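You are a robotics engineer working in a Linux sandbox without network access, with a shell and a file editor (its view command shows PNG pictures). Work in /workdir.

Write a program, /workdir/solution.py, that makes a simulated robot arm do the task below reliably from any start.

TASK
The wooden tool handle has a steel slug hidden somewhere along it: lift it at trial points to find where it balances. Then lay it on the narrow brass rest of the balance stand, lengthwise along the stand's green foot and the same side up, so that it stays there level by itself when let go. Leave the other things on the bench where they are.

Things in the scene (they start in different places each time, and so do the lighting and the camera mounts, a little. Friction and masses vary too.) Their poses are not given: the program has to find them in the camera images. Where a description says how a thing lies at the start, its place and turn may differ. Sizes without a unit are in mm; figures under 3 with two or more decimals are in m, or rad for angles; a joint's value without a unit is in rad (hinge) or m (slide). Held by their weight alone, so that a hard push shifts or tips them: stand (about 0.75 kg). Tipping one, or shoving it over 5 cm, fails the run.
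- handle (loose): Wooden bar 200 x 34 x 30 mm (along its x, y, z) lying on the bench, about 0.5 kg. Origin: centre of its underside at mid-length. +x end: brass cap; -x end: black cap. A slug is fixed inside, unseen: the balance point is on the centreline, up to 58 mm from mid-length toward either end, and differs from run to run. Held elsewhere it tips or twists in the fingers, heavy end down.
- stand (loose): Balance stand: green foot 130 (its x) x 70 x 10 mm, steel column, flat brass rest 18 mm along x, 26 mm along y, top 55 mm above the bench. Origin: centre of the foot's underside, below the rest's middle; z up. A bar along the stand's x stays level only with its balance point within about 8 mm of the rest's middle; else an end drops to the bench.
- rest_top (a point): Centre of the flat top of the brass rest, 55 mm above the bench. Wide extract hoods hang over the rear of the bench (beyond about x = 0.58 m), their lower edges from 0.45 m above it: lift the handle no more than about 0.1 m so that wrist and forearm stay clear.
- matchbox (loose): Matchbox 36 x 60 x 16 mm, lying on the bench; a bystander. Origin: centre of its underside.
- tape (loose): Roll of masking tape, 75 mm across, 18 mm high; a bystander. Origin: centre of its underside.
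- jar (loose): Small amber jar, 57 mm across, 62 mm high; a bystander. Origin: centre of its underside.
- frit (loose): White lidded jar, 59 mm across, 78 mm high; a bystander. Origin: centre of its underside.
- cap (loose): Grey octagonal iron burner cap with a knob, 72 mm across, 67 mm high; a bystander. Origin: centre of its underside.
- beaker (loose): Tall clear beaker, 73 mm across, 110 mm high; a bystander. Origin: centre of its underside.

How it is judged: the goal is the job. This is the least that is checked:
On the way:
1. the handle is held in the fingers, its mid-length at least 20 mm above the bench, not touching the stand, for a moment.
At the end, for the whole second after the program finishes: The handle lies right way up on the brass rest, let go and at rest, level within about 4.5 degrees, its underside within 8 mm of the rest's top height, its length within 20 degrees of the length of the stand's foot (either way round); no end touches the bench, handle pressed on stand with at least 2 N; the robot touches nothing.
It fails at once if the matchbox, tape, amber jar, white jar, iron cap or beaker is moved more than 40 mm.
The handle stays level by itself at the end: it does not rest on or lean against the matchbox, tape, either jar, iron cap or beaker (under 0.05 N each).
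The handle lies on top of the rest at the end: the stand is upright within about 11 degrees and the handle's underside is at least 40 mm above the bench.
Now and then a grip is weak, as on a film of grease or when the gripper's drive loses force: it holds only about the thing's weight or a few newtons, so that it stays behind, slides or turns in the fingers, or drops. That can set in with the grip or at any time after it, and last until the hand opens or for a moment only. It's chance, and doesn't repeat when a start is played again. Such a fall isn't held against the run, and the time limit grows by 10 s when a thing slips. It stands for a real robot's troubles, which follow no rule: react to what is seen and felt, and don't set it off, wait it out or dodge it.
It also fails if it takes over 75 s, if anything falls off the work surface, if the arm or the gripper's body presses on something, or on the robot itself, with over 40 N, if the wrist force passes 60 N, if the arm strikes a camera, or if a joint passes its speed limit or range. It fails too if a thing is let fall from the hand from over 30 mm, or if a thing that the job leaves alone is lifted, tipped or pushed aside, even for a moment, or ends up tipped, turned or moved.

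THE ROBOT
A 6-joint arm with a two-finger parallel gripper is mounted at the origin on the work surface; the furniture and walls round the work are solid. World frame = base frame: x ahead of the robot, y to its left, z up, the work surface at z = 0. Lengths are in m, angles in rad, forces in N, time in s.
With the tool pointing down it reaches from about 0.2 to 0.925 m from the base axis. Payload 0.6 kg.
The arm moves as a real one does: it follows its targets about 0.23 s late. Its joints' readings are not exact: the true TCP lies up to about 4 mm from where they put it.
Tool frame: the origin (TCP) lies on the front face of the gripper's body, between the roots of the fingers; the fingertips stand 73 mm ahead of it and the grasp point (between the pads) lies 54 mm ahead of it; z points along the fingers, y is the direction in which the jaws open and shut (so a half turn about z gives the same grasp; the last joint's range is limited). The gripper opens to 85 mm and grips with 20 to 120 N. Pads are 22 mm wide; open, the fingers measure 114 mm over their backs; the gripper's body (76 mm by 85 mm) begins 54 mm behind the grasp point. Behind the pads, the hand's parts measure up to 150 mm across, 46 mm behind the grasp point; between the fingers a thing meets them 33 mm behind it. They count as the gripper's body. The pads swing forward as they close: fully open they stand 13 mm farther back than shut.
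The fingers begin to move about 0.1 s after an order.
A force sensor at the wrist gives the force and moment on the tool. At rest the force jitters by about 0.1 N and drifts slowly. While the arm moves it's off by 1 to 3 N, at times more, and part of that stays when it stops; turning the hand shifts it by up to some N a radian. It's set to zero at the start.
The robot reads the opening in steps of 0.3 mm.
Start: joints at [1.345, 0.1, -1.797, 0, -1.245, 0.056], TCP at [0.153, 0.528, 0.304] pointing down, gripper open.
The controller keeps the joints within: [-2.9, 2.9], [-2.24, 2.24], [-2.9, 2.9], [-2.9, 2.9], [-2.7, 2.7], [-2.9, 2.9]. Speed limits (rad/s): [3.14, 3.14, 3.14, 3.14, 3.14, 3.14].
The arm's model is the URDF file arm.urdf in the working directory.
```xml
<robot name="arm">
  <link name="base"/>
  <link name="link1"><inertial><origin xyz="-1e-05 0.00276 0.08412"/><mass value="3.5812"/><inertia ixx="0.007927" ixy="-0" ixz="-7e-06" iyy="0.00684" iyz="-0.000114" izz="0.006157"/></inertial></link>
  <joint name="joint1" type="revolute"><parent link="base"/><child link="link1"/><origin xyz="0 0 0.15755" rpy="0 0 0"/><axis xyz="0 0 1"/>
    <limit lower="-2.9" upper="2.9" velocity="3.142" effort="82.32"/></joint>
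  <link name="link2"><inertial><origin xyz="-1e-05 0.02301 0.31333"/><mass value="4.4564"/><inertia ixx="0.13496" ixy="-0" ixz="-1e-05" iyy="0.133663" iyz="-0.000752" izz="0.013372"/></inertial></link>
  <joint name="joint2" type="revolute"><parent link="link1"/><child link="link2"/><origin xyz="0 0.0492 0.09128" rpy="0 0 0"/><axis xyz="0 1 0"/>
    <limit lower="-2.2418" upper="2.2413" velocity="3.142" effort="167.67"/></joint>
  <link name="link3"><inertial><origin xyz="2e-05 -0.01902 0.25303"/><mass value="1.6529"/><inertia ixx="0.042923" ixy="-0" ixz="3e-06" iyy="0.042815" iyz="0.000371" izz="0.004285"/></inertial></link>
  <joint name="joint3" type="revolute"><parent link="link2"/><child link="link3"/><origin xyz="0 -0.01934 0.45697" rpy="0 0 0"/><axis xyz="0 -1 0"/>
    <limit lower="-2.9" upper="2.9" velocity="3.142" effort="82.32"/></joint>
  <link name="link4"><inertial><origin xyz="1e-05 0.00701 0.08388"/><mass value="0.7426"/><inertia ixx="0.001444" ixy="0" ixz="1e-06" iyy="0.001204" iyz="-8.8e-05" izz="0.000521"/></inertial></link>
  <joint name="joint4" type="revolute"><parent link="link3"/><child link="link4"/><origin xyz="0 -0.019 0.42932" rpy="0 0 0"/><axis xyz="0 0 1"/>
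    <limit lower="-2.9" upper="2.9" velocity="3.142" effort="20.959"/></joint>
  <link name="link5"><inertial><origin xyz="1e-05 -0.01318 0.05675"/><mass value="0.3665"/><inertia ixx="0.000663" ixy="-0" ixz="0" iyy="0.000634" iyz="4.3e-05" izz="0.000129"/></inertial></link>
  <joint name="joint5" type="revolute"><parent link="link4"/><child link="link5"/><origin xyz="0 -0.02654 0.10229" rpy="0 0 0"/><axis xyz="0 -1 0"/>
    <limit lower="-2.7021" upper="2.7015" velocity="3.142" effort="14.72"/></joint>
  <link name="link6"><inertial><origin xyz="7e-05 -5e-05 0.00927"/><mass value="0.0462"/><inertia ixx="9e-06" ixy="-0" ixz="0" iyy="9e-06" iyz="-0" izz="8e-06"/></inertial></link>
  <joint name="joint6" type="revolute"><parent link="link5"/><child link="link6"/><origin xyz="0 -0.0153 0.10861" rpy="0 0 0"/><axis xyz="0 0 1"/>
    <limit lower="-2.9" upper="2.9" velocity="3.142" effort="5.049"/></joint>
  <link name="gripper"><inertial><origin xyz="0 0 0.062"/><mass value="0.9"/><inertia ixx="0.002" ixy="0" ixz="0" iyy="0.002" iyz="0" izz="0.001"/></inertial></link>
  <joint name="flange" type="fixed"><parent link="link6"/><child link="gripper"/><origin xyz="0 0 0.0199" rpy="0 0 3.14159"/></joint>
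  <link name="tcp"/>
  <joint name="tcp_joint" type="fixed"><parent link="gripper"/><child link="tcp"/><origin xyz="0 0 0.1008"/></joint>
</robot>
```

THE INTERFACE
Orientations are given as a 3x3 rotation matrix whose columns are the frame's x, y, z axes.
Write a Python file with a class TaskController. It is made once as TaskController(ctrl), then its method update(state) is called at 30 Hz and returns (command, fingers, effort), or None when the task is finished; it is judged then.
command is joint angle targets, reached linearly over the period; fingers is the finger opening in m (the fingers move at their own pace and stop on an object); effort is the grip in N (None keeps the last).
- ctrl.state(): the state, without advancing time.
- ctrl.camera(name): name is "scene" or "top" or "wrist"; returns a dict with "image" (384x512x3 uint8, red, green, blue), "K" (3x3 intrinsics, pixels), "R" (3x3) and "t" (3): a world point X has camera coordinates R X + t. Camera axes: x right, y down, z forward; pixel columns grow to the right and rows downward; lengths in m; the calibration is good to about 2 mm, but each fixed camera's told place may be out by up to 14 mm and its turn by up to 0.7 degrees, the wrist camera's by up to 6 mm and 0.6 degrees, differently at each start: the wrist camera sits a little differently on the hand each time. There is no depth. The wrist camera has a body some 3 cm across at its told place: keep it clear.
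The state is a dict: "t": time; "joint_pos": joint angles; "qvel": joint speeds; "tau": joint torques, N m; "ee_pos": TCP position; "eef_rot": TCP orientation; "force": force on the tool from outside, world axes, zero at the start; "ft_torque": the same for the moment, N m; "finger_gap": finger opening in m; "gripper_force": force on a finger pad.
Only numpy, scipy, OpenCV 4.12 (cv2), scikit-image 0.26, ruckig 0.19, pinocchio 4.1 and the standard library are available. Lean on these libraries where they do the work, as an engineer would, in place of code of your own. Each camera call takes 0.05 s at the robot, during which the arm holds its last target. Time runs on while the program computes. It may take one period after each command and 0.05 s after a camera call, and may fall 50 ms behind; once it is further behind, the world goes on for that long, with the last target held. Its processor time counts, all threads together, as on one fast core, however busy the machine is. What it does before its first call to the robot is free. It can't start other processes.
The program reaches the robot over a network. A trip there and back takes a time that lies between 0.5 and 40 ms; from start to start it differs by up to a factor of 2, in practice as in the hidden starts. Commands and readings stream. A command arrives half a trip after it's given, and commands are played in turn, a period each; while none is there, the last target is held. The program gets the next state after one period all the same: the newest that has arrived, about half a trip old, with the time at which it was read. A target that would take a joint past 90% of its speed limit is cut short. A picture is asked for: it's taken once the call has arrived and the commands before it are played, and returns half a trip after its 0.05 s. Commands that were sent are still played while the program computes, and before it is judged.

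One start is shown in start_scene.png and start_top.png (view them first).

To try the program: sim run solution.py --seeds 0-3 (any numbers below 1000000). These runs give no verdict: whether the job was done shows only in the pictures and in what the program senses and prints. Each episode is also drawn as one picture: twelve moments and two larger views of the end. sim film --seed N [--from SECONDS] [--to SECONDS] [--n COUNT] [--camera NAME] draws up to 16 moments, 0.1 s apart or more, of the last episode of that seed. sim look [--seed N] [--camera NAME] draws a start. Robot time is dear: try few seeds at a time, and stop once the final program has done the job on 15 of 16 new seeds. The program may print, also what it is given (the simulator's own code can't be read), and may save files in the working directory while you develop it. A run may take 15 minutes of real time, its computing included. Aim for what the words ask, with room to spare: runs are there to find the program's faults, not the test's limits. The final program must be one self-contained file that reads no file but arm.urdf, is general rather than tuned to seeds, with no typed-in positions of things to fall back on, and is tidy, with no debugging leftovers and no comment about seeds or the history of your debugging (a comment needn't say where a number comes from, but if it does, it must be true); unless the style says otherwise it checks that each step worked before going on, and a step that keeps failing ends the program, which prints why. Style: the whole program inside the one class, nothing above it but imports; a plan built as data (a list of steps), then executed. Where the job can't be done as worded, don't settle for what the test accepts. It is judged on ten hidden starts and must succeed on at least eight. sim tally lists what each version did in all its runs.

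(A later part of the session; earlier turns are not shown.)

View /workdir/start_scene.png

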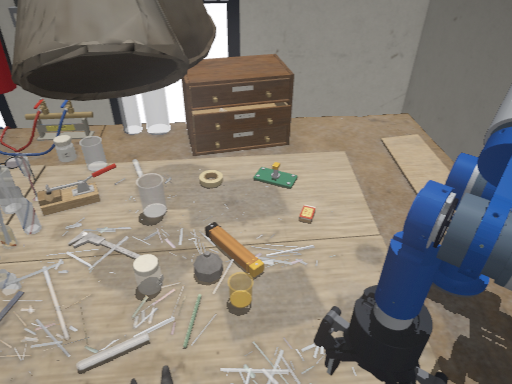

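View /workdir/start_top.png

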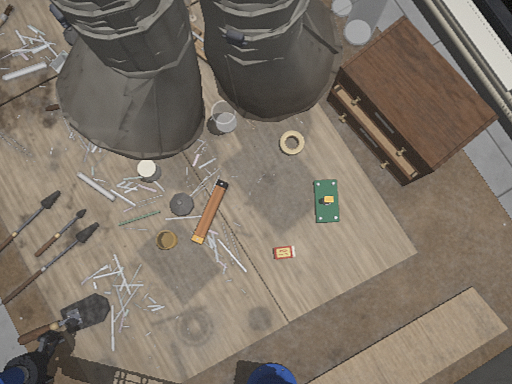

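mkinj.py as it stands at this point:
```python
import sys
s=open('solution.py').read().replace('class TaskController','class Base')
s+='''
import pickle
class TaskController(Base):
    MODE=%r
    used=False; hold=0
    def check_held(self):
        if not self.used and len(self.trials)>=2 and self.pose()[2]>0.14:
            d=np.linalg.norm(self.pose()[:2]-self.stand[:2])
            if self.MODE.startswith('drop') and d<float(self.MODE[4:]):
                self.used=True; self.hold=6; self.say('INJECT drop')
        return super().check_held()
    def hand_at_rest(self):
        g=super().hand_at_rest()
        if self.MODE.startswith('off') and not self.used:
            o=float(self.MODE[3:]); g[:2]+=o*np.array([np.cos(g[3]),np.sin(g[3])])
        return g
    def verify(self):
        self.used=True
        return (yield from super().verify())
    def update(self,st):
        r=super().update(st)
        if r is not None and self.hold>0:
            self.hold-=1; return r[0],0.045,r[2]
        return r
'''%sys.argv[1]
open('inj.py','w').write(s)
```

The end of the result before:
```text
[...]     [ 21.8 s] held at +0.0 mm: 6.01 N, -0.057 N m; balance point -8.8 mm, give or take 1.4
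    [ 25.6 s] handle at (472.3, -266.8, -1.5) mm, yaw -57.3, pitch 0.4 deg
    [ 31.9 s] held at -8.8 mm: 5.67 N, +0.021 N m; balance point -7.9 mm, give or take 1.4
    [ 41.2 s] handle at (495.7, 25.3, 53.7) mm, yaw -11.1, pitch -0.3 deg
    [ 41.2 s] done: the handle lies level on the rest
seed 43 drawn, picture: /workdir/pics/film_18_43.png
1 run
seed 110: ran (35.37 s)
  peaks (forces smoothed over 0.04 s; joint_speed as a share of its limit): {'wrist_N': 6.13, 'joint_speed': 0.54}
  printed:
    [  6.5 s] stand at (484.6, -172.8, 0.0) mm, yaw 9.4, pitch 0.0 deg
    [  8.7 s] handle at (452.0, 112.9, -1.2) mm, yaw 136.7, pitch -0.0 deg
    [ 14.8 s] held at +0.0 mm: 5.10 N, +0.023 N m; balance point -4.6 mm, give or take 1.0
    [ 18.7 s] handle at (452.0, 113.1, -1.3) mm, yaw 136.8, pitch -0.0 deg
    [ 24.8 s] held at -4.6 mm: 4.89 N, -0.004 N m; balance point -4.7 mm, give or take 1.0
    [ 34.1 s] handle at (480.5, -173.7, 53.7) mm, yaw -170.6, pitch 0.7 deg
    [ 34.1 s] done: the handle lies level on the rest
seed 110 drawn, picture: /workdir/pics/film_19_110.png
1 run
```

```bash
cd /workdir; cp pics/film_17_9.png m1.png; sim film --seed 9 --from 25 --to 29.5 --n 12 --camera wrist; python3 - <<'E'
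s=open('solution.py').read().replace('class TaskController','class Base')
s+='''
class TaskController(Base):
    def set_down(self):
        yield from super().set_down()
        if not hasattr(self,'ob'):
            self.ob=True; p=self.pose()
            c=self.frame(self.handle).act(np.array([self.balance+self.trials[0].way*.098,0,0]))
            self.obstacles=np.vstack([self.obstacles,c[:2]])
    def carry_to_stand(self):
        if not hasattr(self,'did'):
            self.did=True; p=self.pose(); h=self.frame([*p[:2],0.02,p[3],0])
            yield from self.move([*p[:2],self.GRIP_HEIGHT+.0005,p[3],0],.03); yield from self.wait(.4)
            self.fingers=self.NARROW; yield from self.wait(.4)
            g=self.to_pose(self.frame([*p[:2],0.026,p[3],0.1])*self.frame([0,0,self.GRIP_HEIGHT-.02,0,0])); g[3]=p[3]
            yield from self.move(g,.05); yield from self.wait(.4); self.fingers=0; yield from self.wait(.5)
            yield from self.move(g+[0,0,.03,0,0],.05); self.say(f'ways {[t.way for t in self.trials]}')
        yield from super().carry_to_stand()
'''
open('inj.py','w').write(s)
E
sim run inj.py --seeds 10; ls -t pics | head -3
```

View /workdir/m1.png

```text
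picture: /workdir/pics/part_1_9.png
seed 10: ran (40.7 s)
  peaks (forces smoothed over 0.04 s; joint_speed as a share of its limit): {'wrist_N': 6.29, 'joint_speed': 0.54}
  printed:
    [  5.8 s] stand at (488.4, 58.2, 0.0) mm, yaw 15.9, pitch 0.0 deg
    [  7.9 s] handle at (573.6, -172.2, -0.7) mm, yaw 92.0, pitch -0.3 deg
    [ 14.2 s] held at +0.0 mm: 5.43 N, -0.275 N m; balance point +50.6 mm, give or take 1.2
    [ 20.1 s] handle at (574.2, -172.2, -0.5) mm, yaw 92.0, pitch 0.8 deg
    [ 26.3 s] held at +50.6 mm: 5.58 N, +0.006 N m; balance point +51.2 mm, give or take 1.1
    [ 30.2 s] ways [np.float64(-1.0), np.float64(1.0)]
    [ 33.3 s] allowing for a slip: the handle slid 6.5 mm and turned -3.3 deg in the fingers
    [ 39.4 s] handle at (441.2, 44.2, 54.8) mm, yaw 15.8, pitch 1.3 deg
    [ 39.4 s] done: the handle lies level on the rest
seed 10 drawn, picture: /workdir/pics/film_20_10.png
1 run
film_20_10.png
part_1_9.png
film_19_110.png
```

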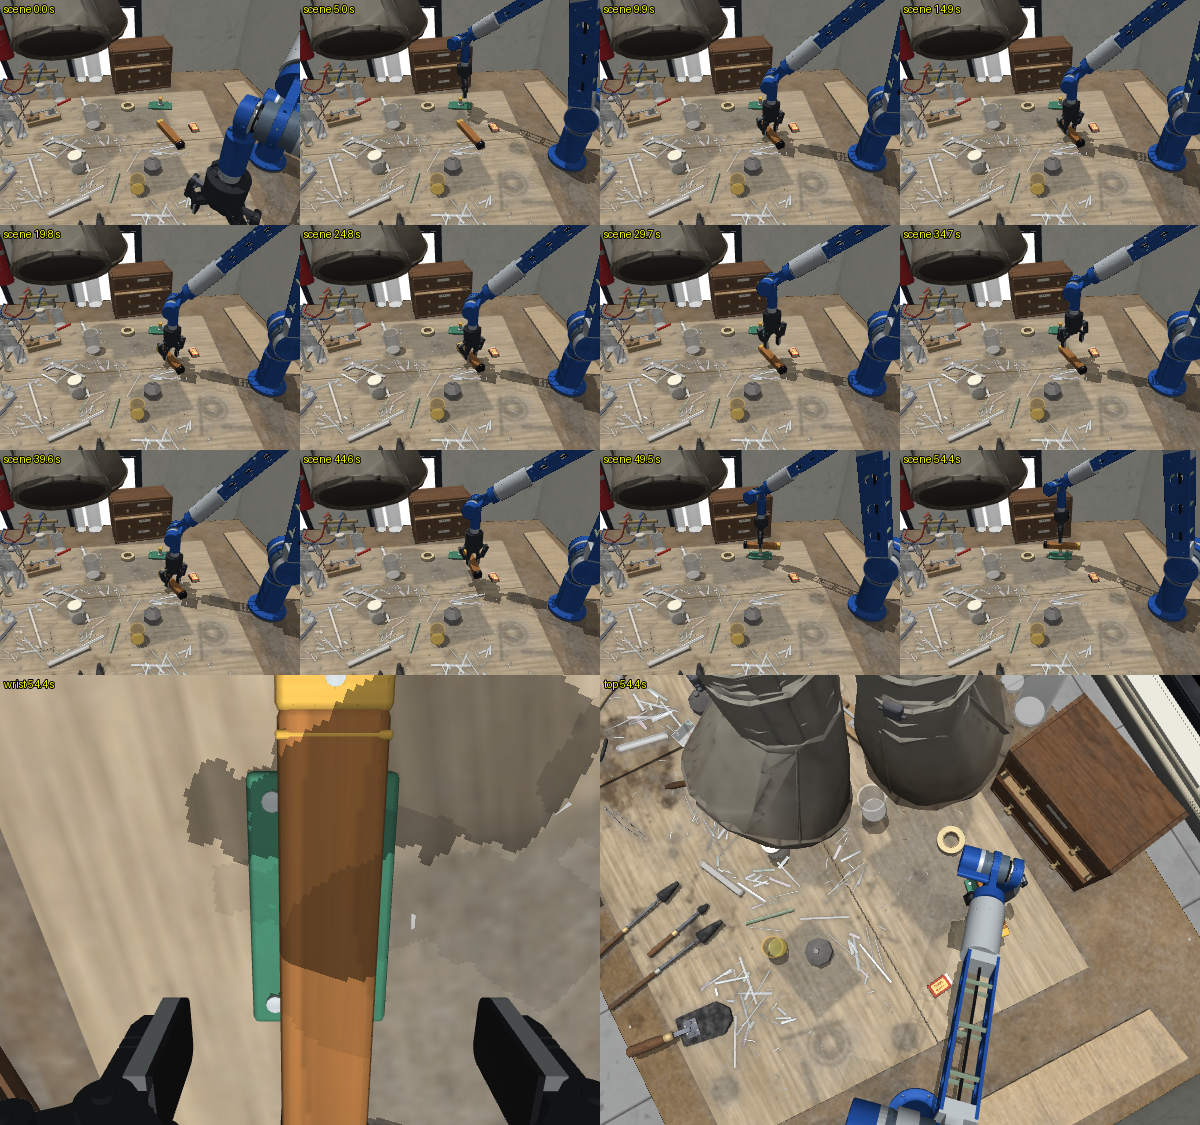

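```bash
cd /workdir; sed -n 165,215p solution.py; echo ...; sed -n 250,470p solution.py; awk 'length>120' solution.py
```

```bash
cd /workdir; md5sum solution.py; sim run solution.py --seeds 1000-1003
```

```text
        picture = self.ctrl.camera("top")
        self.stand = self.spot(picture, self.FOOT)
        self.handle = self.spot(picture, self.WOOD)
        self.obstacles = self.find_obstacles(picture)

    def measure_stand(self):
        """Views the stand twice, half a turn apart, which also shows the camera's mount error."""
        x, y, z = self.stand_viewpoint()
        across = self.nearest_turn(self.stand[3], np.arctan2(y, x), np.pi) + np.array([1, -1]) * np.pi / 2
        yield from self.move([*self.open_ground([x, y]), z, across[0], 0], self.FAST, blend=0.06)
        pictures = []
        for yaw in across:
            yield from self.move([x, y, z, yaw, 0], self.FAST)
            pictures.append((yield from self.photograph()))
        guesses = [self.spot(self.corrected(p), self.FOOT) for p in pictures]
        outlines = [self.outline(self.corrected(p), self.FOOT, g) for p, g in zip(pictures, guesses)]

        def misses(v):
            return np.concatenate([self.misses(self.corrected(p, v[3:]), self.FOOT, [*v[:2], 0, v[2], 0], points)
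                                   for p, points in zip(pictures, outlines)])

        guess = np.r_[guesses[0][[0, 1, 3]], np.zeros(6)]
        v = self.solve(misses, guess, [0.05, 0.05, 0.5, *[0.005] * 6], self.FOOT)
        stand = np.array([v[0], v[1], 0, v[2], 0])
        if self.home is None:
            top_camera_error = stand[:2] - self.stand[:2]
            self.handle[:2] += top_camera_error
            self.obstacles += top_camera_error
            self.home = self.handle.copy()
        self.stand, self.mount_error = stand, v[3:]
        self.say(f"stand at {self.describe(stand)}")

    def look_at_handle(self):
        """Measures the handle's pose from just above it, the hand already turned to grip."""
        view = self.handle_viewpoint()
        for _ in range(3):
            if abs(view[3] - self.pose()[3]) > 0.05:
                yield from self.rise()
            yield from self.move(view, self.FAST)
            self.fingers = self.WIDE
            picture = self.corrected((yield from self.photograph()))
            self.handle = self.fit_handle(picture, self.handle)
            view = self.handle_viewpoint()
            if np.linalg.norm(view[:2] - self.pose()[:2]) < 0.02 and abs(view[3] - self.pose()[3]) < 0.2:
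                self.say(f"handle at {self.describe(self.handle)}")
                self.require(self.fell_at is None or self.shows_rivet(picture, self.handle),
                             "the handle has rolled over, and this program cannot turn it back")
                return
        raise self.Trouble("the handle's place does not settle")

    def look_at_lying_handle(self):
...
            ends = [handle.act(np.array([side * self.HANDLE_LENGTH / 2, 0, 0]))[2] for side in (-1, 1)]
            touching, margin = self.pose()[2] - min(ends), 0.007 if self.disturbed else 0.003
            yield from self.lower_until_borne(touching + margin, self.GRIP_HEIGHT - 0.003)
        yield from self.let_go()

    def carry_to_stand(self):
        yield from self.carry(self.hand_at_rest())

    def lay_on_rest(self):
        """Lowers the balance point onto the middle of the rest, by touch, and lets go."""
        sag, tilt = self.measure_slip((yield from self.photograph()))
        self.require(abs(tilt) < 0.2, self.describe_slip(sag, tilt))
        goal = self.hand_at_rest()
        yield from self.move(goal + [0, 0, 0.008, 0, 0], self.SLOW, self.check_held)
        if not (yield from self.lower_until_borne(goal[2] + 0.006, goal[2] - 0.014)):
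            self.measure_slip((yield from self.photograph()))
            self.note_handle()
            self.require(self.lies_on_rest(), "the rest was not felt")
        yield from self.let_go()

    def verify(self):
        """Withdraws the hand and sees that the handle stays level by itself."""
        yield from self.wait(0.4)
        x, y, _, yaw, pitch = self.pose()
        yield from self.move([x, y, self.ceiling(x), yaw, pitch], self.SLOW)
        self.fingers = self.WIDE
        for _ in range(2):
            picture = self.corrected((yield from self.photograph()))
            self.handle = self.fit_handle(picture, self.handle)
            self.require(self.lies_on_rest(), f"the handle lies at {self.describe(self.handle)}")
            yield from self.wait(0.5)
        self.say(f"handle at {self.describe(self.handle)}")
        return True

    # -------------------------------------------------------- recovery steps

    def put_back(self):
        """Frees the hand, first returning the handle to its old place if it is still held."""
        if self.is_held():
            yield from self.carry(self.hand_for(self.home, self.pose()[3]))
        yield from self.set_down()

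    def search(self):
        """Looks over the place where the handle was last, from higher up and nearer the base."""
        here = self.pose()
        self.disturbed, self.fell_at = True, self.handle[:2].copy()
        yield from self.move([*here[:2], max(here[2], self.ceiling(here[0])), *here[3:]], self.CARRY)
        self.fingers = self.WIDE
        bearing = np.arctan2(self.handle[1], self.handle[0])
        back = self.handle[:2] - 0.13 * np.array([np.cos(bearing), np.sin(bearing)])
        yield from self.move([*back, 0.22, bearing, -0.5], self.FAST)
        picture = self.corrected((yield from self.photograph()))
        self.handle = self.fit_handle(picture, self.spot(picture, self.WOOD), 0.05)
        self.say(f"handle found at {self.describe(self.handle)}")
        if self.lies_on_rest():
            return True
        yield from self.move([*back, 0.22, self.handle_viewpoint()[3], 0], self.FAST, blend=0.02)
        return False

    def retrieve(self):
        """Brings a handle that lies on or against something back to its old place."""
        yield from self.look_at_handle()
        if self.lies_on_rest():
            return True
        if self.lies_level(0.0) and not self.blocked:
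            return False
        yield from self.grip(self.balance + (0.0, 0.035, -0.035)[self.blocked % 3])
        yield from self.move(self.pose() + [0, 0, 0.02, 0, 0], self.SLOW, self.check_held)
        yield from self.put_back()
        self.disturbed = False
        return False

    def recheck_stand(self):
        """Measures the stand again if the handle may have fallen against it."""
        if np.linalg.norm(self.fell_at - self.stand[:2]) > 0.22:
            return
        x, y, z = self.stand_viewpoint()
        yaw = self.nearest_turn(self.stand[3] + np.pi / 2, np.arctan2(y, x), np.pi)
        yield from self.rise()
        self.fingers = self.WIDE
        yield from self.move([x, y, z, yaw, 0], self.FAST)
        picture = self.corrected((yield from self.photograph()))
        self.stand = self.fit(picture, self.FOOT, self.stand, [0.05, 0.05, 1e-4, 0.5, 1e-3])
        self.say(f"stand at {self.describe(self.stand)}")

    # -------------------------------------------------------------- handling

    def grip(self, along):
        """Closes the fingers on the handle, this far along it from mid-length."""
        along = float(np.clip(along, -self.BALANCE_RANGE, self.BALANCE_RANGE))
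        self.fingers = self.NARROW
        yield from self.move(self.hand_over_handle(along, self.GRIP_HEIGHT + 0.045), self.FAST, blend=0.004)
        goal = self.hand_over_handle(along, self.GRIP_HEIGHT) + [0, 0, self.JOG, 0, 0]
        yield from (self.feel_way_down(goal) if self.disturbed else self.move(goal, self.SLOW))
        self.tare, jump = yield from self.weigh()
        if abs(jump[2]) > 3.0:
            self.blocked += 1
            raise self.Trouble("the fingertips press on something")
        self.sensor_jumps.append(jump)
        self.fingers = self.SHUT
        yield from self.wait(0.5)
        gap, width = self.state["finger_gap"], self.WOOD.size[1]
        self.require(abs(gap - width) < 0.003,
                     f"the fingers closed to {gap * 1000:.0f} mm: no handle, or it lies on its side")
        hand = self.frame(self.pose())
        self.in_hand = hand.actInv(self.frame(self.handle))
        picture = self.corrected(self.ctrl.camera("wrist"))
        self.in_hand_seen = self.hand().actInv(self.frame(self.fit_handle(picture, self.handle, 0.002)))
        self.held_at, self.holding, self.blocked = along, True, 0

    def feel_way_down(self, goal):
        """Brings the open fingers down round a fallen handle, stopping if they meet anything."""
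        yield from self.halt()
        yield from self.settle()
        before = self.state["force"][2]
        if (yield from self.move(goal, self.PROBE, lambda: self.state["force"][2] - before > 4.0)):
            self.stop_here()
            self.blocked += 1
            raise self.Trouble("the fingers met something beside the handle")

    def let_go(self):
        self.note_handle()
        self.holding, self.fingers = False, self.NARROW
        yield from self.wait(0.4)
        self.require(self.state["finger_gap"] > self.WOOD.size[1] + 0.005, "the fingers did not open")

    def carry(self, goal):
        """Carries the handle to above the hand pose `goal`, turning it over open ground."""
        start = self.pose()
        route = [[*start[:2], self.ceiling(start[0]), start[3], 0],
                 [*self.open_ground(start), self.ceiling(0), start[3], 0],
                 [*self.open_ground(goal), self.ceiling(0), *goal[3:]]]
        for pose, blend in zip(route, (0.008, 0.03, 0.03)):
            yield from self.move(pose, self.CARRY, self.check_held, blend)
        yield from self.move([*goal[:2], self.ceiling(goal[0]), *goal[3:]], self.CARRY, self.check_held)

    def lower_until_borne(self, start, end):
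        """Creeps down between two TCP heights. True as soon as something bears the handle."""
        x, y, z, yaw, pitch = self.pose()
        yield from self.move([x, y, min(z, start), yaw, pitch], self.SLOW)
        hanging = (yield from self.read_wrench(0.1))[2]

        def borne(load):
            return self.state["force"][2] - hanging > load

        while self.is_held() and self.pose()[2] > end + 1e-4:
            yield from self.move([x, y, end, yaw, pitch], self.CREEP, lambda: borne(2.5) or not self.is_held())
            for _ in range(3):
                yield
            if borne(2.5):
                self.stop_here()
                yield from self.wait(0.3)
                return True
        return False

    def is_held(self):
        return self.holding and self.state["finger_gap"] > self.WOOD.size[1] - 0.008

    def check_held(self):
        self.note_handle()
        self.require(self.is_held(), "the handle fell from the fingers")

    def note_handle(self):
        if self.is_held():
            self.handle = self.to_pose(self.hand() * self.in_hand)

    def measure_slip(self, picture):
        """How far the handle has sunk and turned in the fingers; allows for it if it is real."""
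        self.check_held()
        hand = self.hand()
        seen = self.fit_handle(self.corrected(picture), self.to_pose(hand * self.in_hand_seen), 0.002)
        seen = hand.actInv(self.frame(seen))
        slip = seen * self.in_hand_seen.inverse()
        between_pads = np.array([0, 0, self.WOOD.size[2] - self.GRIP_HEIGHT])
        sag, tilt = (between_pads - slip.act(between_pads))[2], self.to_pose(slip)[4]
        if abs(sag) > 0.002 or abs(tilt) > 0.02:
            self.say(f"allowing for a slip: {self.describe_slip(sag, tilt)}")
            self.in_hand, self.in_hand_seen = slip * self.in_hand, seen
        return sag, tilt

    def weigh(self):
        """Mean and difference of two wrench readings, before and after a small move down."""
        first = yield from self.read_wrench(0.3)
        yield from self.move(self.pose() - [0, 0, self.JOG, 0, 0], self.SLOW)
        second = yield from self.read_wrench(0.3)
        return (first + second) / 2, second - first

    def read_wrench(self, seconds):
        """Mean force and moment on the tool at rest, in the hand frame."""
        yield from self.settle()
        yield from self.wait(0.1)
        samples = []
        for _ in range(round(seconds / self.PERIOD)):
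            yield
            to_hand = self.hand().rotation.T
            samples.append([*to_hand @ self.state["force"], *to_hand @ self.state["ft_torque"]])
        return np.mean(samples, axis=0)

    # -------------------------------------------------------------- geometry

    def estimate_balance(self):
        """The balance point that best fits all the trial lifts, and its likely error.

        Every move leaves the sensor with a new small error, which acts like a stray force on a
        fixed lever. The lever is learned from the jumps between readings under the same load; as
        the handle only pulls straight down, the stray force shows, and its moment is taken out.
        """
        def residuals(values):
            balance, weight, lever = values[0], values[1], values[2:]
            jumps = np.array(self.sensor_jumps)
            errors = [(jumps[:, 3:] - np.cross(lever, jumps[:, :3])).ravel() / 0.003, lever / 0.06]
            for trial in self.trials:
                stray = trial.force + [0, 0, weight]
                moment = trial.way * (trial.moment - np.cross(lever, stray))[1]
                errors.append([(moment - weight * (balance - trial.held_at)) / 0.005, stray[2] / 0.25])
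            return np.concatenate(errors)

        last = self.trials[-1]
        guess = [last.held_at - last.way * last.moment[1] / last.force[2], -last.force[2], 0, 0, 0]
        fit = least_squares(residuals, guess, loss="soft_l1", x_scale="jac")
        return fit.x[0], np.sqrt(np.linalg.pinv(fit.jac.T @ fit.jac)[0, 0])
```

```text
24a904f0b1483ee947979b59840f54b6  solution.py
seed 1000: ran (35.68 s)
  peaks (forces smoothed over 0.04 s; joint_speed as a share of its limit): {'wrist_N': 6.76, 'joint_speed': 0.54}
  printed:
    [  6.6 s] stand at (488.2, -203.3, 0.0) mm, yaw 11.8, pitch 0.0 deg
    [  8.8 s] handle at (485.1, 118.9, -0.8) mm, yaw 178.7, pitch -0.1 deg
    [ 15.0 s] held at +0.0 mm: 5.72 N, -0.232 N m; balance point +40.7 mm, give or take 1.1
    [ 18.8 s] handle at (485.3, 118.8, -0.7) mm, yaw 178.7, pitch 0.1 deg
    [ 25.0 s] held at +40.7 mm: 5.76 N, -0.011 N m; balance point +41.3 mm, give or take 0.8
    [ 34.4 s] handle at (527.9, -195.2, 54.9) mm, yaw -168.0, pitch 1.2 deg
    [ 34.4 s] done: the handle lies level on the rest
seed 1001: ran (35.71 s)
  peaks (forces smoothed over 0.04 s; joint_speed as a share of its limit): {'wrist_N': 5.95, 'joint_speed': 0.69}
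  printed:
    [  6.1 s] stand at (554.2, 19.9, 0.0) mm, yaw 161.9, pitch 0.0 deg
    [  8.6 s] handle at (441.8, -286.3, -1.9) mm, yaw 15.9, pitch 1.3 deg
    [ 14.7 s] held at +0.0 mm: 4.71 N, -0.157 N m; balance point -33.7 mm, give or take 2.2
    [ 18.5 s] handle at (441.8, -286.7, -1.9) mm, yaw 16.0, pitch 1.3 deg
    [ 24.7 s] held at -33.7 mm: 4.82 N, +0.002 N m; balance point -33.4 mm, give or take 1.0
    [ 34.4 s] handle at (586.7, 9.5, 54.4) mm, yaw -17.7, pitch -0.3 deg
    [ 34.4 s] done: the handle lies level on the rest
seed 1002: ran (34.98 s)
  peaks (forces smoothed over 0.04 s; joint_speed as a share of its limit): {'wrist_N': 7.3, 'joint_speed': 0.54}
  printed:
    [  6.5 s] stand at (478.7, -151.2, 0.0) mm, yaw 162.4, pitch 0.0 deg
    [  8.9 s] handle at (473.6, 37.2, -1.1) mm, yaw 13.6, pitch 0.4 deg
    [ 15.1 s] held at +0.0 mm: 5.81 N, -0.066 N m; balance point -11.4 mm, give or take 1.2
    [ 18.9 s] handle at (473.5, 37.0, -1.1) mm, yaw 13.5, pitch 0.6 deg
    [ 25.0 s] held at -11.4 mm: 5.58 N, -0.002 N m; balance point -11.7 mm, give or take 0.8
    [ 33.7 s] handle at (490.3, -155.1, 54.0) mm, yaw -17.5, pitch 0.2 deg
    [ 33.7 s] done: the handle lies level on the rest
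seed 1003: ran (35.82 s)
  peaks (forces smoothed over 0.04 s; joint_speed as a share of its limit): {'wrist_N': 6.65, 'joint_speed': 0.54}
  printed:
    [  5.7 s] stand at (564.7, 120.6, 0.0) mm, yaw 4.9, pitch 0.0 deg
    [  8.2 s] handle at (383.4, -226.4, -1.4) mm, yaw 251.7, pitch 0.7 deg
    [ 14.3 s] held at +0.0 mm: 4.98 N, +0.100 N m; balance point +20.7 mm, give or take 1.5
    [ 18.1 s] handle at (383.6, -226.4, -1.5) mm, yaw -108.2, pitch 0.6 deg
    [ 24.2 s] held at +20.7 mm: 4.68 N, +0.004 N m; balance point +21.1 mm, give or take 1.0
    [ 34.5 s] handle at (545.0, 118.3, 53.7) mm, yaw 5.0, pitch -1.4 deg
    [ 34.5 s] done: the handle lies level on the rest
seed 1000 drawn, picture: /workdir/pics/film_24_1000.png
seed 1001 drawn, picture: /workdir/pics/film_24_1001.png
seed 1002 drawn, picture: /workdir/pics/film_24_1002.png
seed 1003 drawn, picture: /workdir/pics/film_24_1003.png
4 run
```

```bash
cd /workdir; for r in 1004-1007 1008-1011 1012-1015; do sim run solution.py --seeds $r > log_$r.txt; grep -v -e "drawn" -e printed log_$r.txt | cut -c1-150; [ $(grep -c "done:" log_$r.txt) -lt 4 ] && break; done; true
```

```text
seed 1004: ran (38.37 s)
  peaks (forces smoothed over 0.04 s; joint_speed as a share of its limit): {'wrist_N': 7.39, 'joint_speed': 0.68}
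    [  5.6 s] stand at (503.0, 165.3, 0.0) mm, yaw 3.1, pitch 0.0 deg
    [  8.1 s] handle at (411.2, -253.9, -1.1) mm, yaw 28.6, pitch 0.6 deg
    [ 14.2 s] held at +0.0 mm: 5.47 N, +0.185 N m; balance point +34.0 mm, give or take 1.6
    [ 20.2 s] handle at (411.6, -254.0, -0.9) mm, yaw 28.6, pitch -1.0 deg
    [ 26.4 s] held at +34.0 mm: 5.41 N, -0.000 N m; balance point +34.3 mm, give or take 0.9
    [ 37.1 s] handle at (537.2, 167.4, 54.6) mm, yaw -176.7, pitch 0.6 deg
    [ 37.1 s] done: the handle lies level on the rest
seed 1005: ran (43.04 s)
  peaks (forces smoothed over 0.04 s; joint_speed as a share of its limit): {'wrist_N': 6.7, 'joint_speed': 0.68}
    [  5.8 s] stand at (492.7, 64.5, 0.0) mm, yaw 179.6, pitch 0.0 deg
    [  8.4 s] handle at (536.8, -274.3, -0.1) mm, yaw 219.7, pitch -0.2 deg
    [ 13.0 s] allowing for a slip: the handle slid 13.6 mm and turned 0.6 deg in the fingers
    [ 13.0 s] first trial lift failed: the handle slid 13.6 mm and turned 0.6 deg in the fingers
    [ 15.9 s] handle at (537.3, -274.7, -0.2) mm, yaw -140.5, pitch -0.1 deg
    [ 22.1 s] held at +0.0 mm: 5.95 N, +0.099 N m; balance point -16.9 mm, give or take 0.9
    [ 25.9 s] handle at (537.6, -275.0, -0.2) mm, yaw -140.4, pitch -0.2 deg
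    [ 32.1 s] held at -16.9 mm: 5.69 N, +0.003 N m; balance point -17.3 mm, give or take 0.6
    [ 41.7 s] handle at (476.4, 64.2, 54.1) mm, yaw 179.7, pitch 1.1 deg
    [ 41.7 s] done: the handle lies level on the rest
seed 1006: ran (36.18 s)
  peaks (forces smoothed over 0.04 s; joint_speed as a share of its limit): {'wrist_N': 6.56, 'joint_speed': 0.54}
    [  6.7 s] stand at (393.5, -246.5, 0.0) mm, yaw 173.0, pitch 0.0 deg
    [  8.6 s] handle at (471.3, -3.6, -1.2) mm, yaw 235.9, pitch 1.9 deg
    [ 14.8 s] held at +0.0 mm: 5.67 N, -0.003 N m; balance point -0.8 mm, give or take 1.0
    [ 18.6 s] handle at (471.5, -3.7, -0.7) mm, yaw -124.1, pitch 1.5 deg
    [ 24.7 s] held at -0.8 mm: 5.49 N, -0.002 N m; balance point -1.0 mm, give or take 0.7
    [ 34.9 s] handle at (394.7, -247.1, 53.7) mm, yaw -6.8, pitch -0.1 deg
    [ 34.9 s] done: the handle lies level on the rest
seed 1007: ran (36.53 s)
  peaks (forces smoothed over 0.04 s; joint_speed as a share of its limit): {'wrist_N': 6.53, 'joint_speed': 0.54}
    [  6.7 s] stand at (486.7, -217.3, 0.0) mm, yaw 165.8, pitch 0.0 deg
    [  9.0 s] handle at (532.7, 73.4, -1.0) mm, yaw 194.1, pitch -0.9 deg
    [ 15.2 s] held at +0.0 mm: 5.34 N, +0.263 N m; balance point -49.2 mm, give or take 1.1
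    [ 19.1 s] handle at (533.2, 73.2, -1.2) mm, yaw -165.9, pitch -0.8 deg
    [ 25.3 s] held at -49.2 mm: 5.27 N, -0.006 N m; balance point -49.0 mm, give or take 0.7
    [ 35.2 s] handle at (439.1, -205.6, 54.1) mm, yaw 165.7, pitch -0.6 deg
    [ 35.2 s] done: the handle lies level on the rest
4 run
seed 1008: ran (35.83 s)
  peaks (forces smoothed over 0.04 s; joint_speed as a share of its limit): {'wrist_N': 6.71, 'joint_speed': 0.54}
    [  6.7 s] stand at (579.5, -209.7, 0.0) mm, yaw 158.5, pitch 0.0 deg
    [  8.7 s] handle at (422.5, 50.6, -2.1) mm, yaw 235.5, pitch 1.2 deg
    [ 14.9 s] held at +0.0 mm: 4.68 N, -0.064 N m; balance point -13.2 mm, give or take 2.3
    [ 18.7 s] handle at (422.9, 50.8, -2.0) mm, yaw -124.5, pitch 1.1 deg
    [ 24.8 s] held at -13.2 mm: 4.71 N, +0.001 N m; balance point -13.0 mm, give or take 1.1
    [ 34.5 s] handle at (592.3, -215.2, 54.4) mm, yaw -21.5, pitch -0.5 deg
    [ 34.5 s] done: the handle lies level on the rest
seed 1009: ran (35.88 s)
  peaks (forces smoothed over 0.04 s; joint_speed as a share of its limit): {'wrist_N': 6.69, 'joint_speed': 0.54}
    [  5.8 s] stand at (573.8, 106.2, 0.0) mm, yaw 0.0, pitch 0.0 deg
    [  8.1 s] handle at (564.0, -231.3, -1.7) mm, yaw 164.9, pitch -1.7 deg
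    [ 14.4 s] held at +0.0 mm: 5.65 N, +0.211 N m; balance point -37.3 mm, give or take 1.4
    [ 18.2 s] handle at (564.1, -231.6, -1.1) mm, yaw 165.1, pitch -2.3 deg
    [ 24.6 s] held at -37.3 mm: 5.54 N, +0.003 N m; balance point -37.7 mm, give or take 0.7
    [ 34.6 s] handle at (537.6, 106.0, 53.7) mm, yaw -180.0, pitch -0.1 deg
    [ 34.6 s] done: the handle lies level on the rest
seed 1010: ran (35.44 s)
  peaks (forces smoothed over 0.04 s; joint_speed as a share of its limit): {'wrist_N': 7.31, 'joint_speed': 0.54}
    [  6.6 s] stand at (561.1, -151.4, 0.0) mm, yaw 3.0, pitch 0.0 deg
    [  9.1 s] handle at (431.7, 29.0, -2.4) mm, yaw 43.8, pitch 0.5 deg
    [ 15.2 s] held at +0.0 mm: 5.05 N, +0.074 N m; balance point +14.7 mm, give or take 1.0
    [ 19.0 s] handle at (432.0, 28.9, -1.8) mm, yaw 43.9, pitch 0.3 deg
    [ 25.1 s] held at +14.7 mm: 4.77 N, +0.003 N m; balance point +14.9 mm, give or take 0.7
    [ 34.1 s] handle at (546.8, -152.5, 53.3) mm, yaw 3.1, pitch -0.6 deg
    [ 34.1 s] done: the handle lies level on the rest
seed 1011: ran (36.71 s)
  peaks (forces smoothed over 0.04 s; joint_speed as a share of its limit): {'wrist_N': 5.54, 'joint_speed': 0.54}
    [  6.6 s] stand at (465.4, -222.3, 0.0) mm, yaw 22.2, pitch 0.0 deg
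    [  9.1 s] handle at (559.3, 179.5, -1.4) mm, yaw 133.7, pitch -0.9 deg
    [ 15.3 s] held at +0.0 mm: 4.71 N, -0.017 N m; balance point +3.5 mm, give or take 1.4
    [ 19.1 s] handle at (559.5, 179.7, -1.2) mm, yaw 133.8, pitch -1.1 deg
    [ 25.3 s] held at +3.5 mm: 4.76 N, -0.000 N m; balance point +3.7 mm, give or take 1.2
    [ 35.4 s] handle at (469.7, -220.4, 53.0) mm, yaw -157.6, pitch 1.4 deg
    [ 35.4 s] done: the handle lies level on the rest
4 run
seed 1012: ran (36.76 s)
  peaks (forces smoothed over 0.04 s; joint_speed as a share of its limit): {'wrist_N': 6.45, 'joint_speed': 0.54}
    [  6.0 s] stand at (534.5, 1.4, 0.0) mm, yaw 163.6, pitch 0.0 deg
    [  8.3 s] handle at (561.2, -297.1, -1.4) mm, yaw 218.8, pitch 1.0 deg
    [ 14.6 s] held at +0.0 mm: 5.35 N, +0.123 N m; balance point +22.9 mm, give or take 1.6
    [ 18.4 s] handle at (561.4, -297.2, -1.4) mm, yaw -141.2, pitch 1.0 deg
    [ 24.7 s] held at +22.9 mm: 5.53 N, -0.002 N m; balance point +22.5 mm, give or take 0.8
    [ 35.5 s] handle at (513.1, 7.3, 53.8) mm, yaw -16.3, pitch 0.3 deg
    [ 35.5 s] done: the handle lies level on the rest
seed 1013: ran (35.43 s)
  peaks (forces smoothed over 0.04 s; joint_speed as a share of its limit): {'wrist_N': 6.11, 'joint_speed': 0.66}
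    [  5.6 s] stand at (437.2, 125.4, 0.0) mm, yaw 3.0, pitch 0.0 deg
    [  8.1 s] handle at (441.6, -285.0, -1.1) mm, yaw 211.3, pitch -1.0 deg
    [ 14.3 s] held at +0.0 mm: 5.12 N, -0.028 N m; balance point +5.4 mm, give or take 1.6
    [ 18.1 s] handle at (441.9, -285.1, -1.4) mm, yaw -148.7, pitch -1.0 deg
    [ 24.3 s] held at +5.4 mm: 5.17 N, +0.000 N m; balance point +5.4 mm, give or take 1.0
    [ 34.1 s] handle at (443.6, 126.0, 53.7) mm, yaw -177.0, pitch 0.5 deg
    [ 34.1 s] done: the handle lies level on the rest
seed 1014: ran (44.32 s)
  peaks (forces smoothed over 0.04 s; joint_speed as a share of its limit): {'wrist_N': 6.44, 'joint_speed': 0.54}
    [  6.7 s] stand at (605.2, -205.0, 0.0) mm, yaw 6.9, pitch 0.0 deg
    [  9.0 s] handle at (546.9, 40.2, -1.1) mm, yaw 14.5, pitch 0.4 deg
    [ 13.5 s] allowing for a slip: the handle slid 4.0 mm and turned 2.6 deg in the fingers
    [ 13.5 s] first trial lift failed: the handle slid 4.0 mm and turned 2.6 deg in the fingers
    [ 17.5 s] handle at (546.5, 39.6, -1.5) mm, yaw 14.6, pitch 0.3 deg
    [ 23.8 s] held at +0.0 mm: 5.55 N, +0.032 N m; balance point +6.0 mm, give or take 1.3
    [ 27.5 s] handle at (547.2, 39.2, -1.3) mm, yaw 14.7, pitch 0.2 deg
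    [ 33.7 s] held at +6.0 mm: 5.37 N, +0.004 N m; balance point +6.1 mm, give or take 1.0
    [ 43.0 s] handle at (600.0, -206.5, 53.9) mm, yaw 6.9, pitch -0.6 deg
    [ 43.0 s] done: the handle lies level on the rest
seed 1015: ran (36.61 s)
  peaks (forces smoothed over 0.04 s; joint_speed as a share of its limit): {'wrist_N': 5.83, 'joint_speed': 0.54}
    [  6.8 s] stand at (521.9, -282.7, 0.0) mm, yaw 8.4, pitch 0.0 deg
    [  9.1 s] handle at (542.6, 81.5, -0.7) mm, yaw 178.3, pitch -0.2 deg
    [ 15.2 s] held at +0.0 mm: 4.95 N, +0.083 N m; balance point -16.5 mm, give or take 1.1
    [ 19.1 s] handle at (542.7, 81.2, -0.7) mm, yaw 178.3, pitch -0.1 deg
    [ 25.3 s] held at -16.5 mm: 4.97 N, +0.005 N m; balance point -17.0 mm, give or take 0.8
    [ 35.3 s] handle at (506.0, -285.8, 53.4) mm, yaw -171.4, pitch 0.9 deg
    [ 35.3 s] done: the handle lies level on the rest
4 run
```

```bash
cd /workdir; python3 - <<'E'
import cv2,glob,numpy as np
A=[];B=[]
for s in range(1000,1016):
    im=cv2.imread(glob.glob(f'pics/film_*_{s}.png')[0])
    a,b=im[0:225,0:300],im[450:675,900:1200]
    crop=lambda x:cv2.resize(x[60:210,50:250],None,fx=2.4,fy=2.4,interpolation=cv2.INTER_CUBIC)
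    ga,gb=[cv2.cvtColor(crop(x),cv2.COLOR_BGR2GRAY) for x in (a,b)]
    A.append(cv2.putText(np.dstack([gb,gb,ga]),str(s),(5,20),0,.7,(0,255,255),2))
    B.append(cv2.putText(cv2.resize(im[675:,:600],(400,300)),str(s),(5,20),0,.7,(0,255,255),2))
for n,L in (('m.png',A),('m1.png',B)): cv2.imwrite(n,np.vstack([np.hstack(L[i*4:i*4+4]) for i in range(4)]))
E
md5sum solution.py; sim tally
```

View /workdir/m.png

View /workdir/m1.png

```text
24a904f0b1483ee947979b59840f54b6  solution.py
versions 1-1: 1 runs
version 2, probe1.py: 2 runs, on seeds 0-1; peak wrist force 7 N, highest fall 0 mm, largest shift of a thing to be left alone 0 mm
version 3, solution.py: 2 runs, on seeds 0-1; peak wrist force 6 N, highest fall 0 mm, largest shift of a thing to be left alone 0 mm
version 4, inj.py: 1 runs, on seeds 3; peak wrist force 7 N, highest fall 51 mm, largest shift of a thing to be left alone 4 mm
version 5, inj.py: 1 runs, on seeds 2; peak wrist force 7 N, highest fall 11 mm, largest shift of a thing to be left alone 0 mm
version 6, inj.py: 1 runs, on seeds 5; peak wrist force 6 N, highest fall 33 mm, largest shift of a thing to be left alone 0 mm
version 7, inj.py: 1 runs, on seeds 5; peak wrist force 1 N, highest fall 0 mm, largest shift of a thing to be left alone 0 mm
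version 8, solution.py: 3 runs, on seeds 5,46,140; peak wrist force 7 N, highest fall 0 mm, largest shift of a thing to be left alone 0 mm
version 9, inj.py: 3 runs, on seeds 5-7; peak wrist force 8 N, highest fall 0 mm, largest shift of a thing to be left alone 0 mm
version 10, inj.py: 1 runs, on seeds 5; peak wrist force 6 N, highest fall 33 mm, largest shift of a thing to be left alone 81 mm
version 11, inj.py: 1 runs, on seeds 9; peak wrist force 7 N, highest fall 0 mm, largest shift of a thing to be left alone 0 mm
version 12, solution.py as it stands: 18 runs, on seeds 43,110,1000-1015; peak wrist force 7 N, highest fall 1 mm, largest shift of a thing to be left alone 0 mm
version 13, inj.py: 1 runs, on seeds 10; peak wrist force 6 N, highest fall 0 mm, largest shift of a thing to be left alone 0 mm
```

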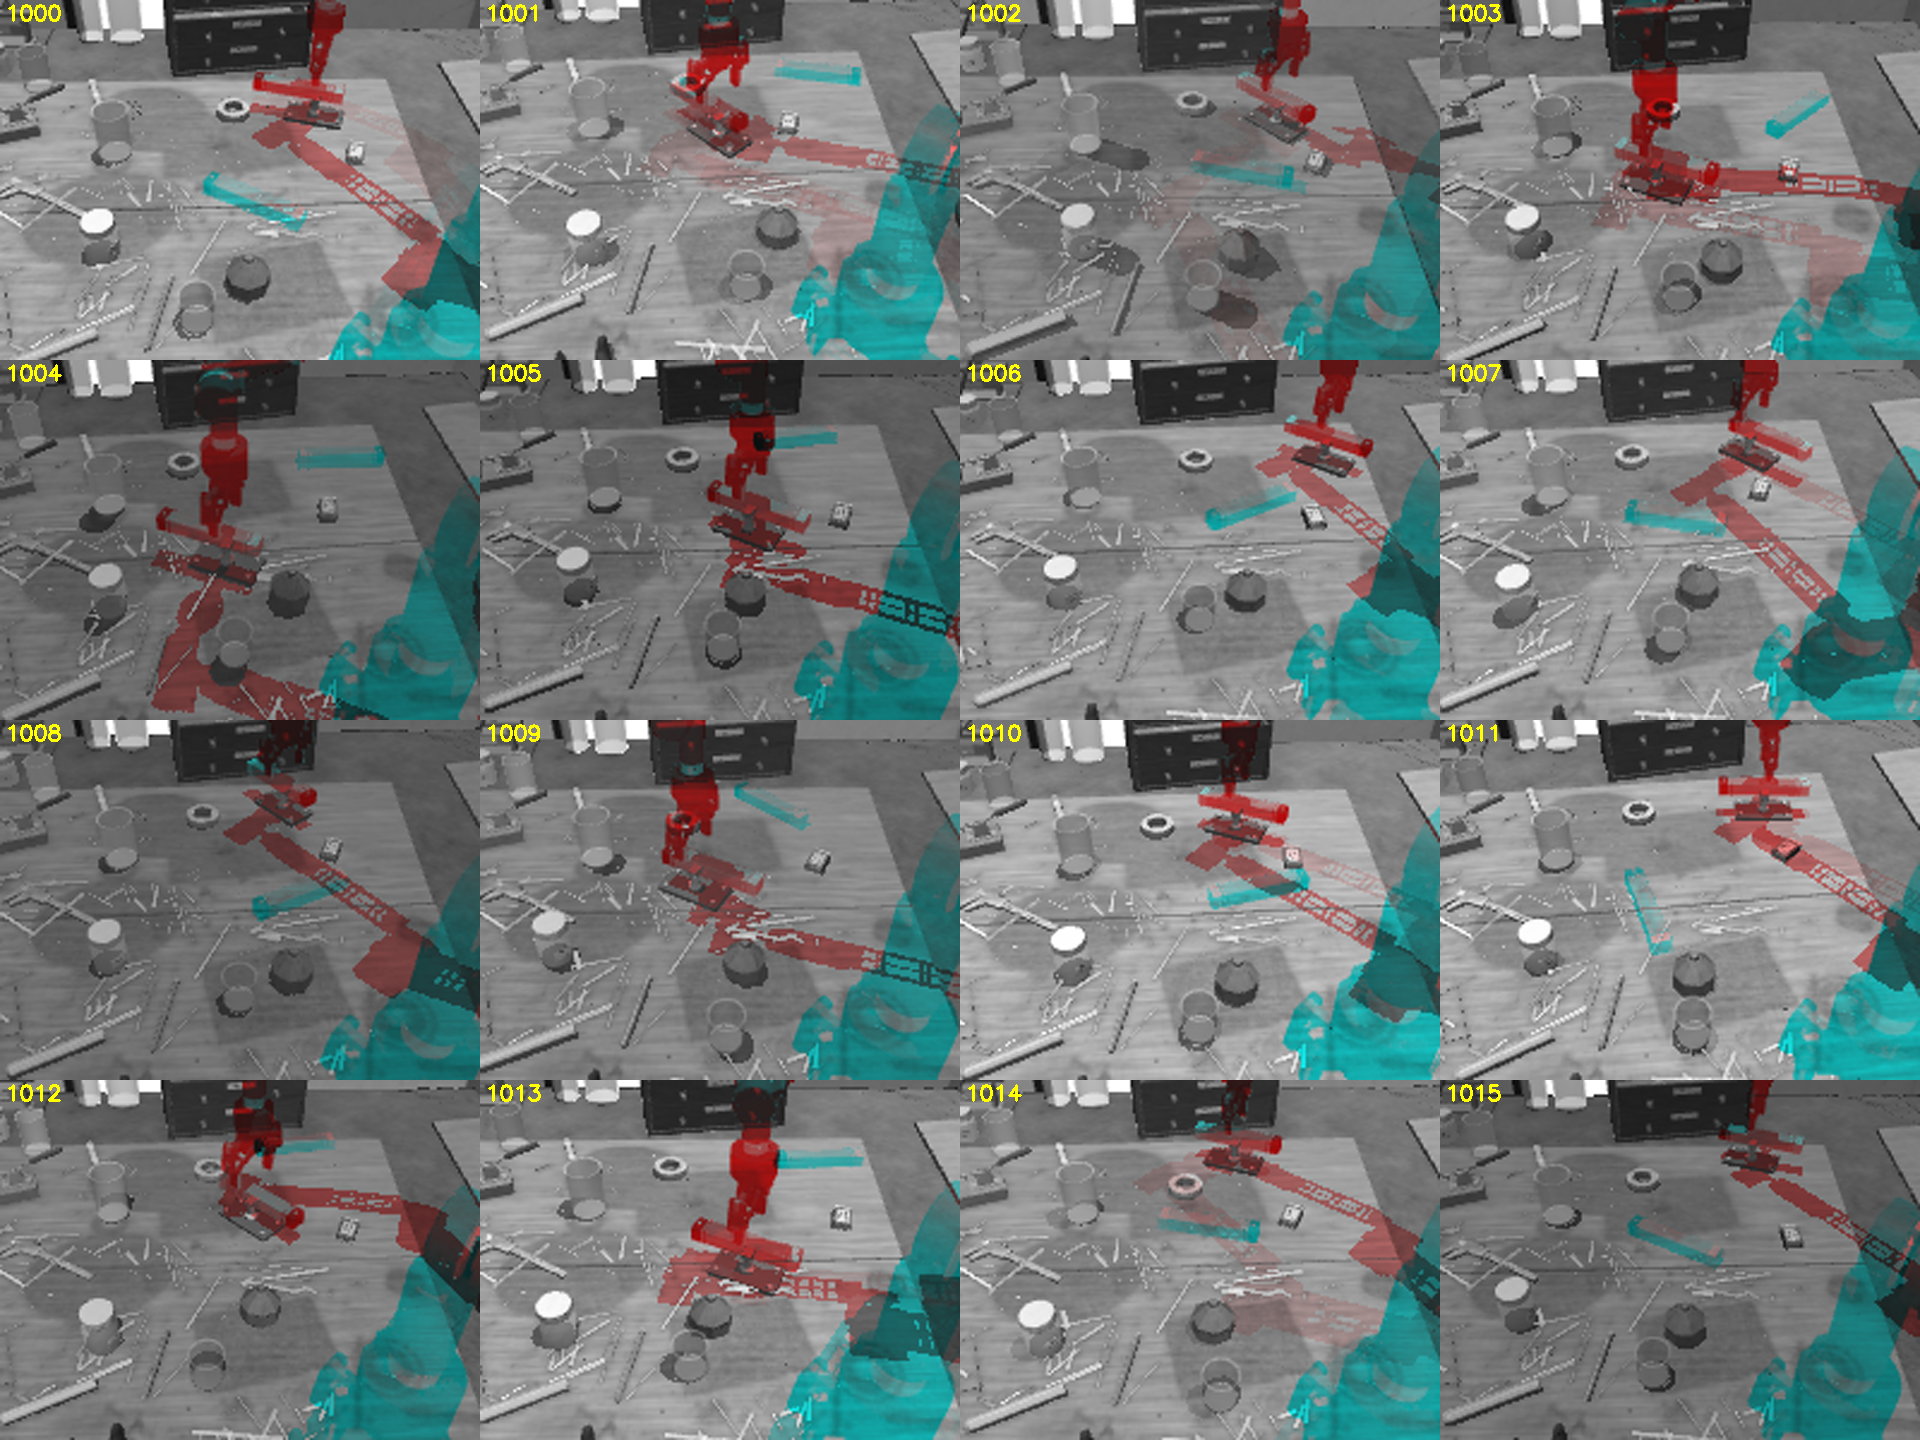

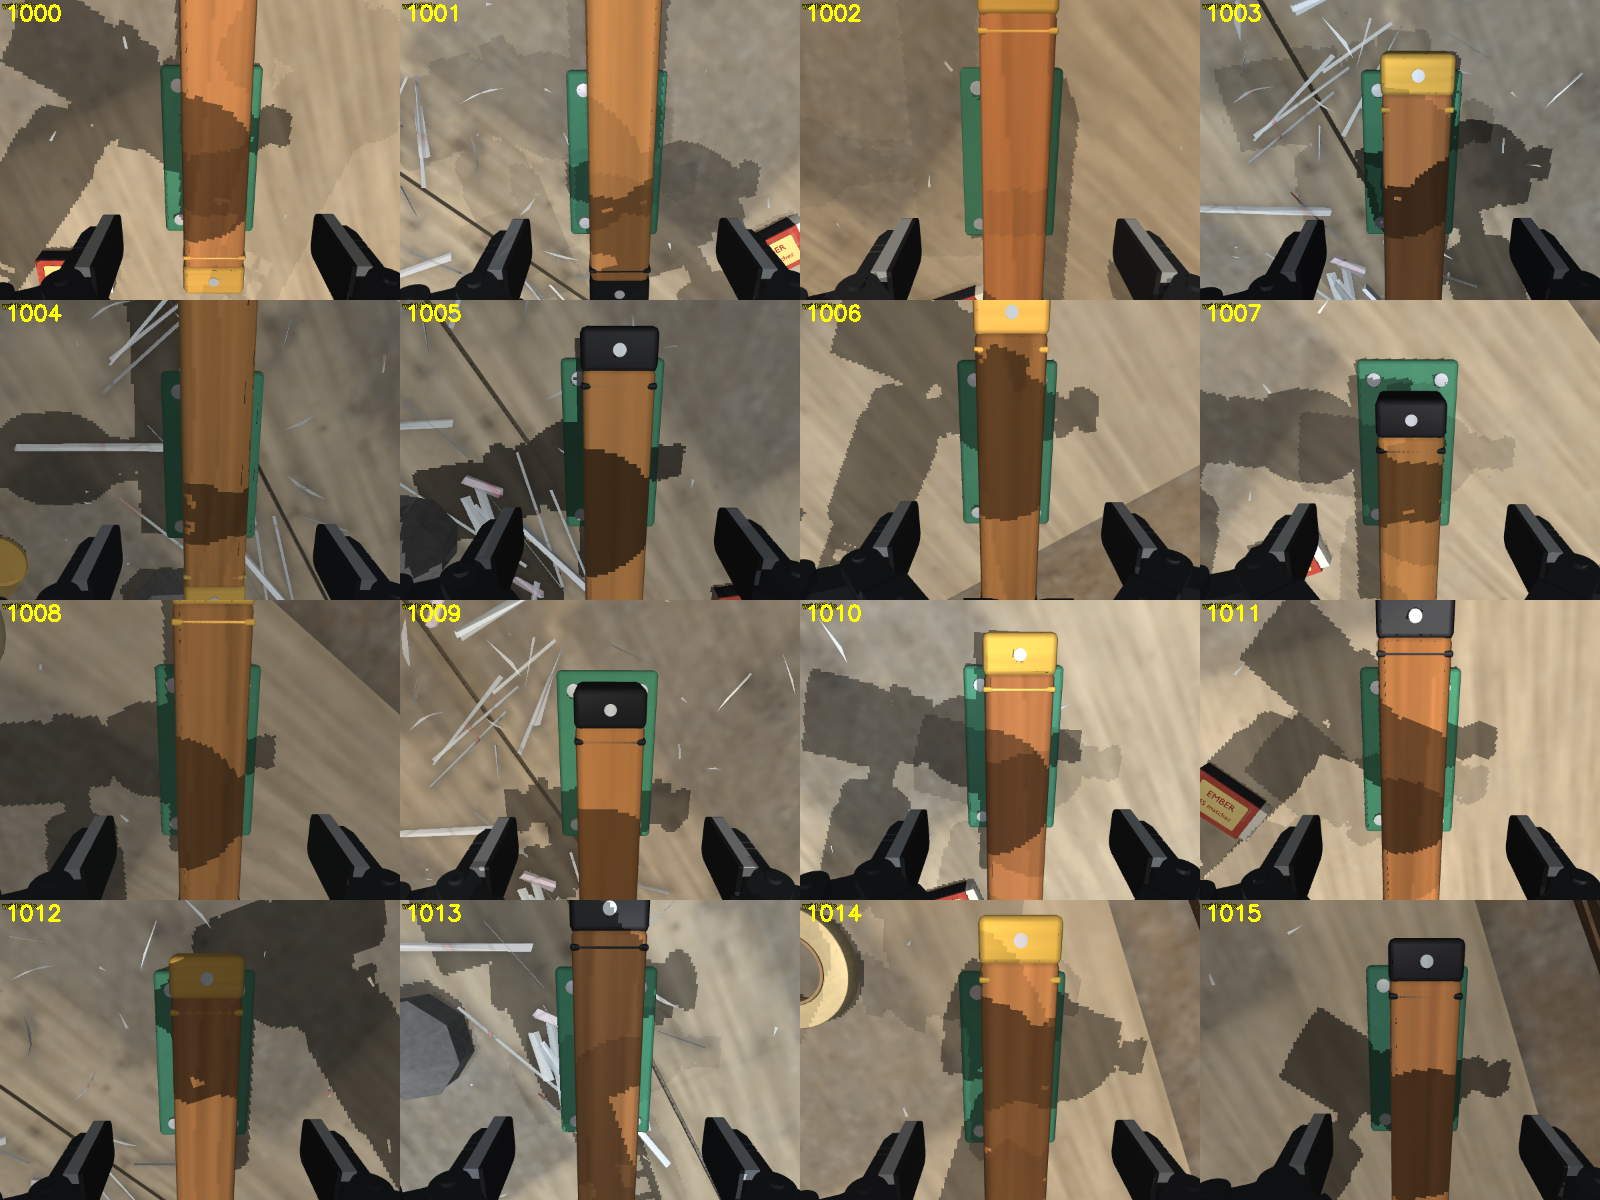

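```bash
cd /workdir; rm -rf d tops __pycache__ an[123].py col.py col2.py corr.py inj.py mkinj.py off.py off2.py probe[01].py shape.py tops.py log_*.txt m.png m0.png m1.png; md5sum solution.py; ls
```

```text
24a904f0b1483ee947979b59840f54b6  solution.py
arm.urdf
pics
solution.py
start_scene.png
start_top.png
```

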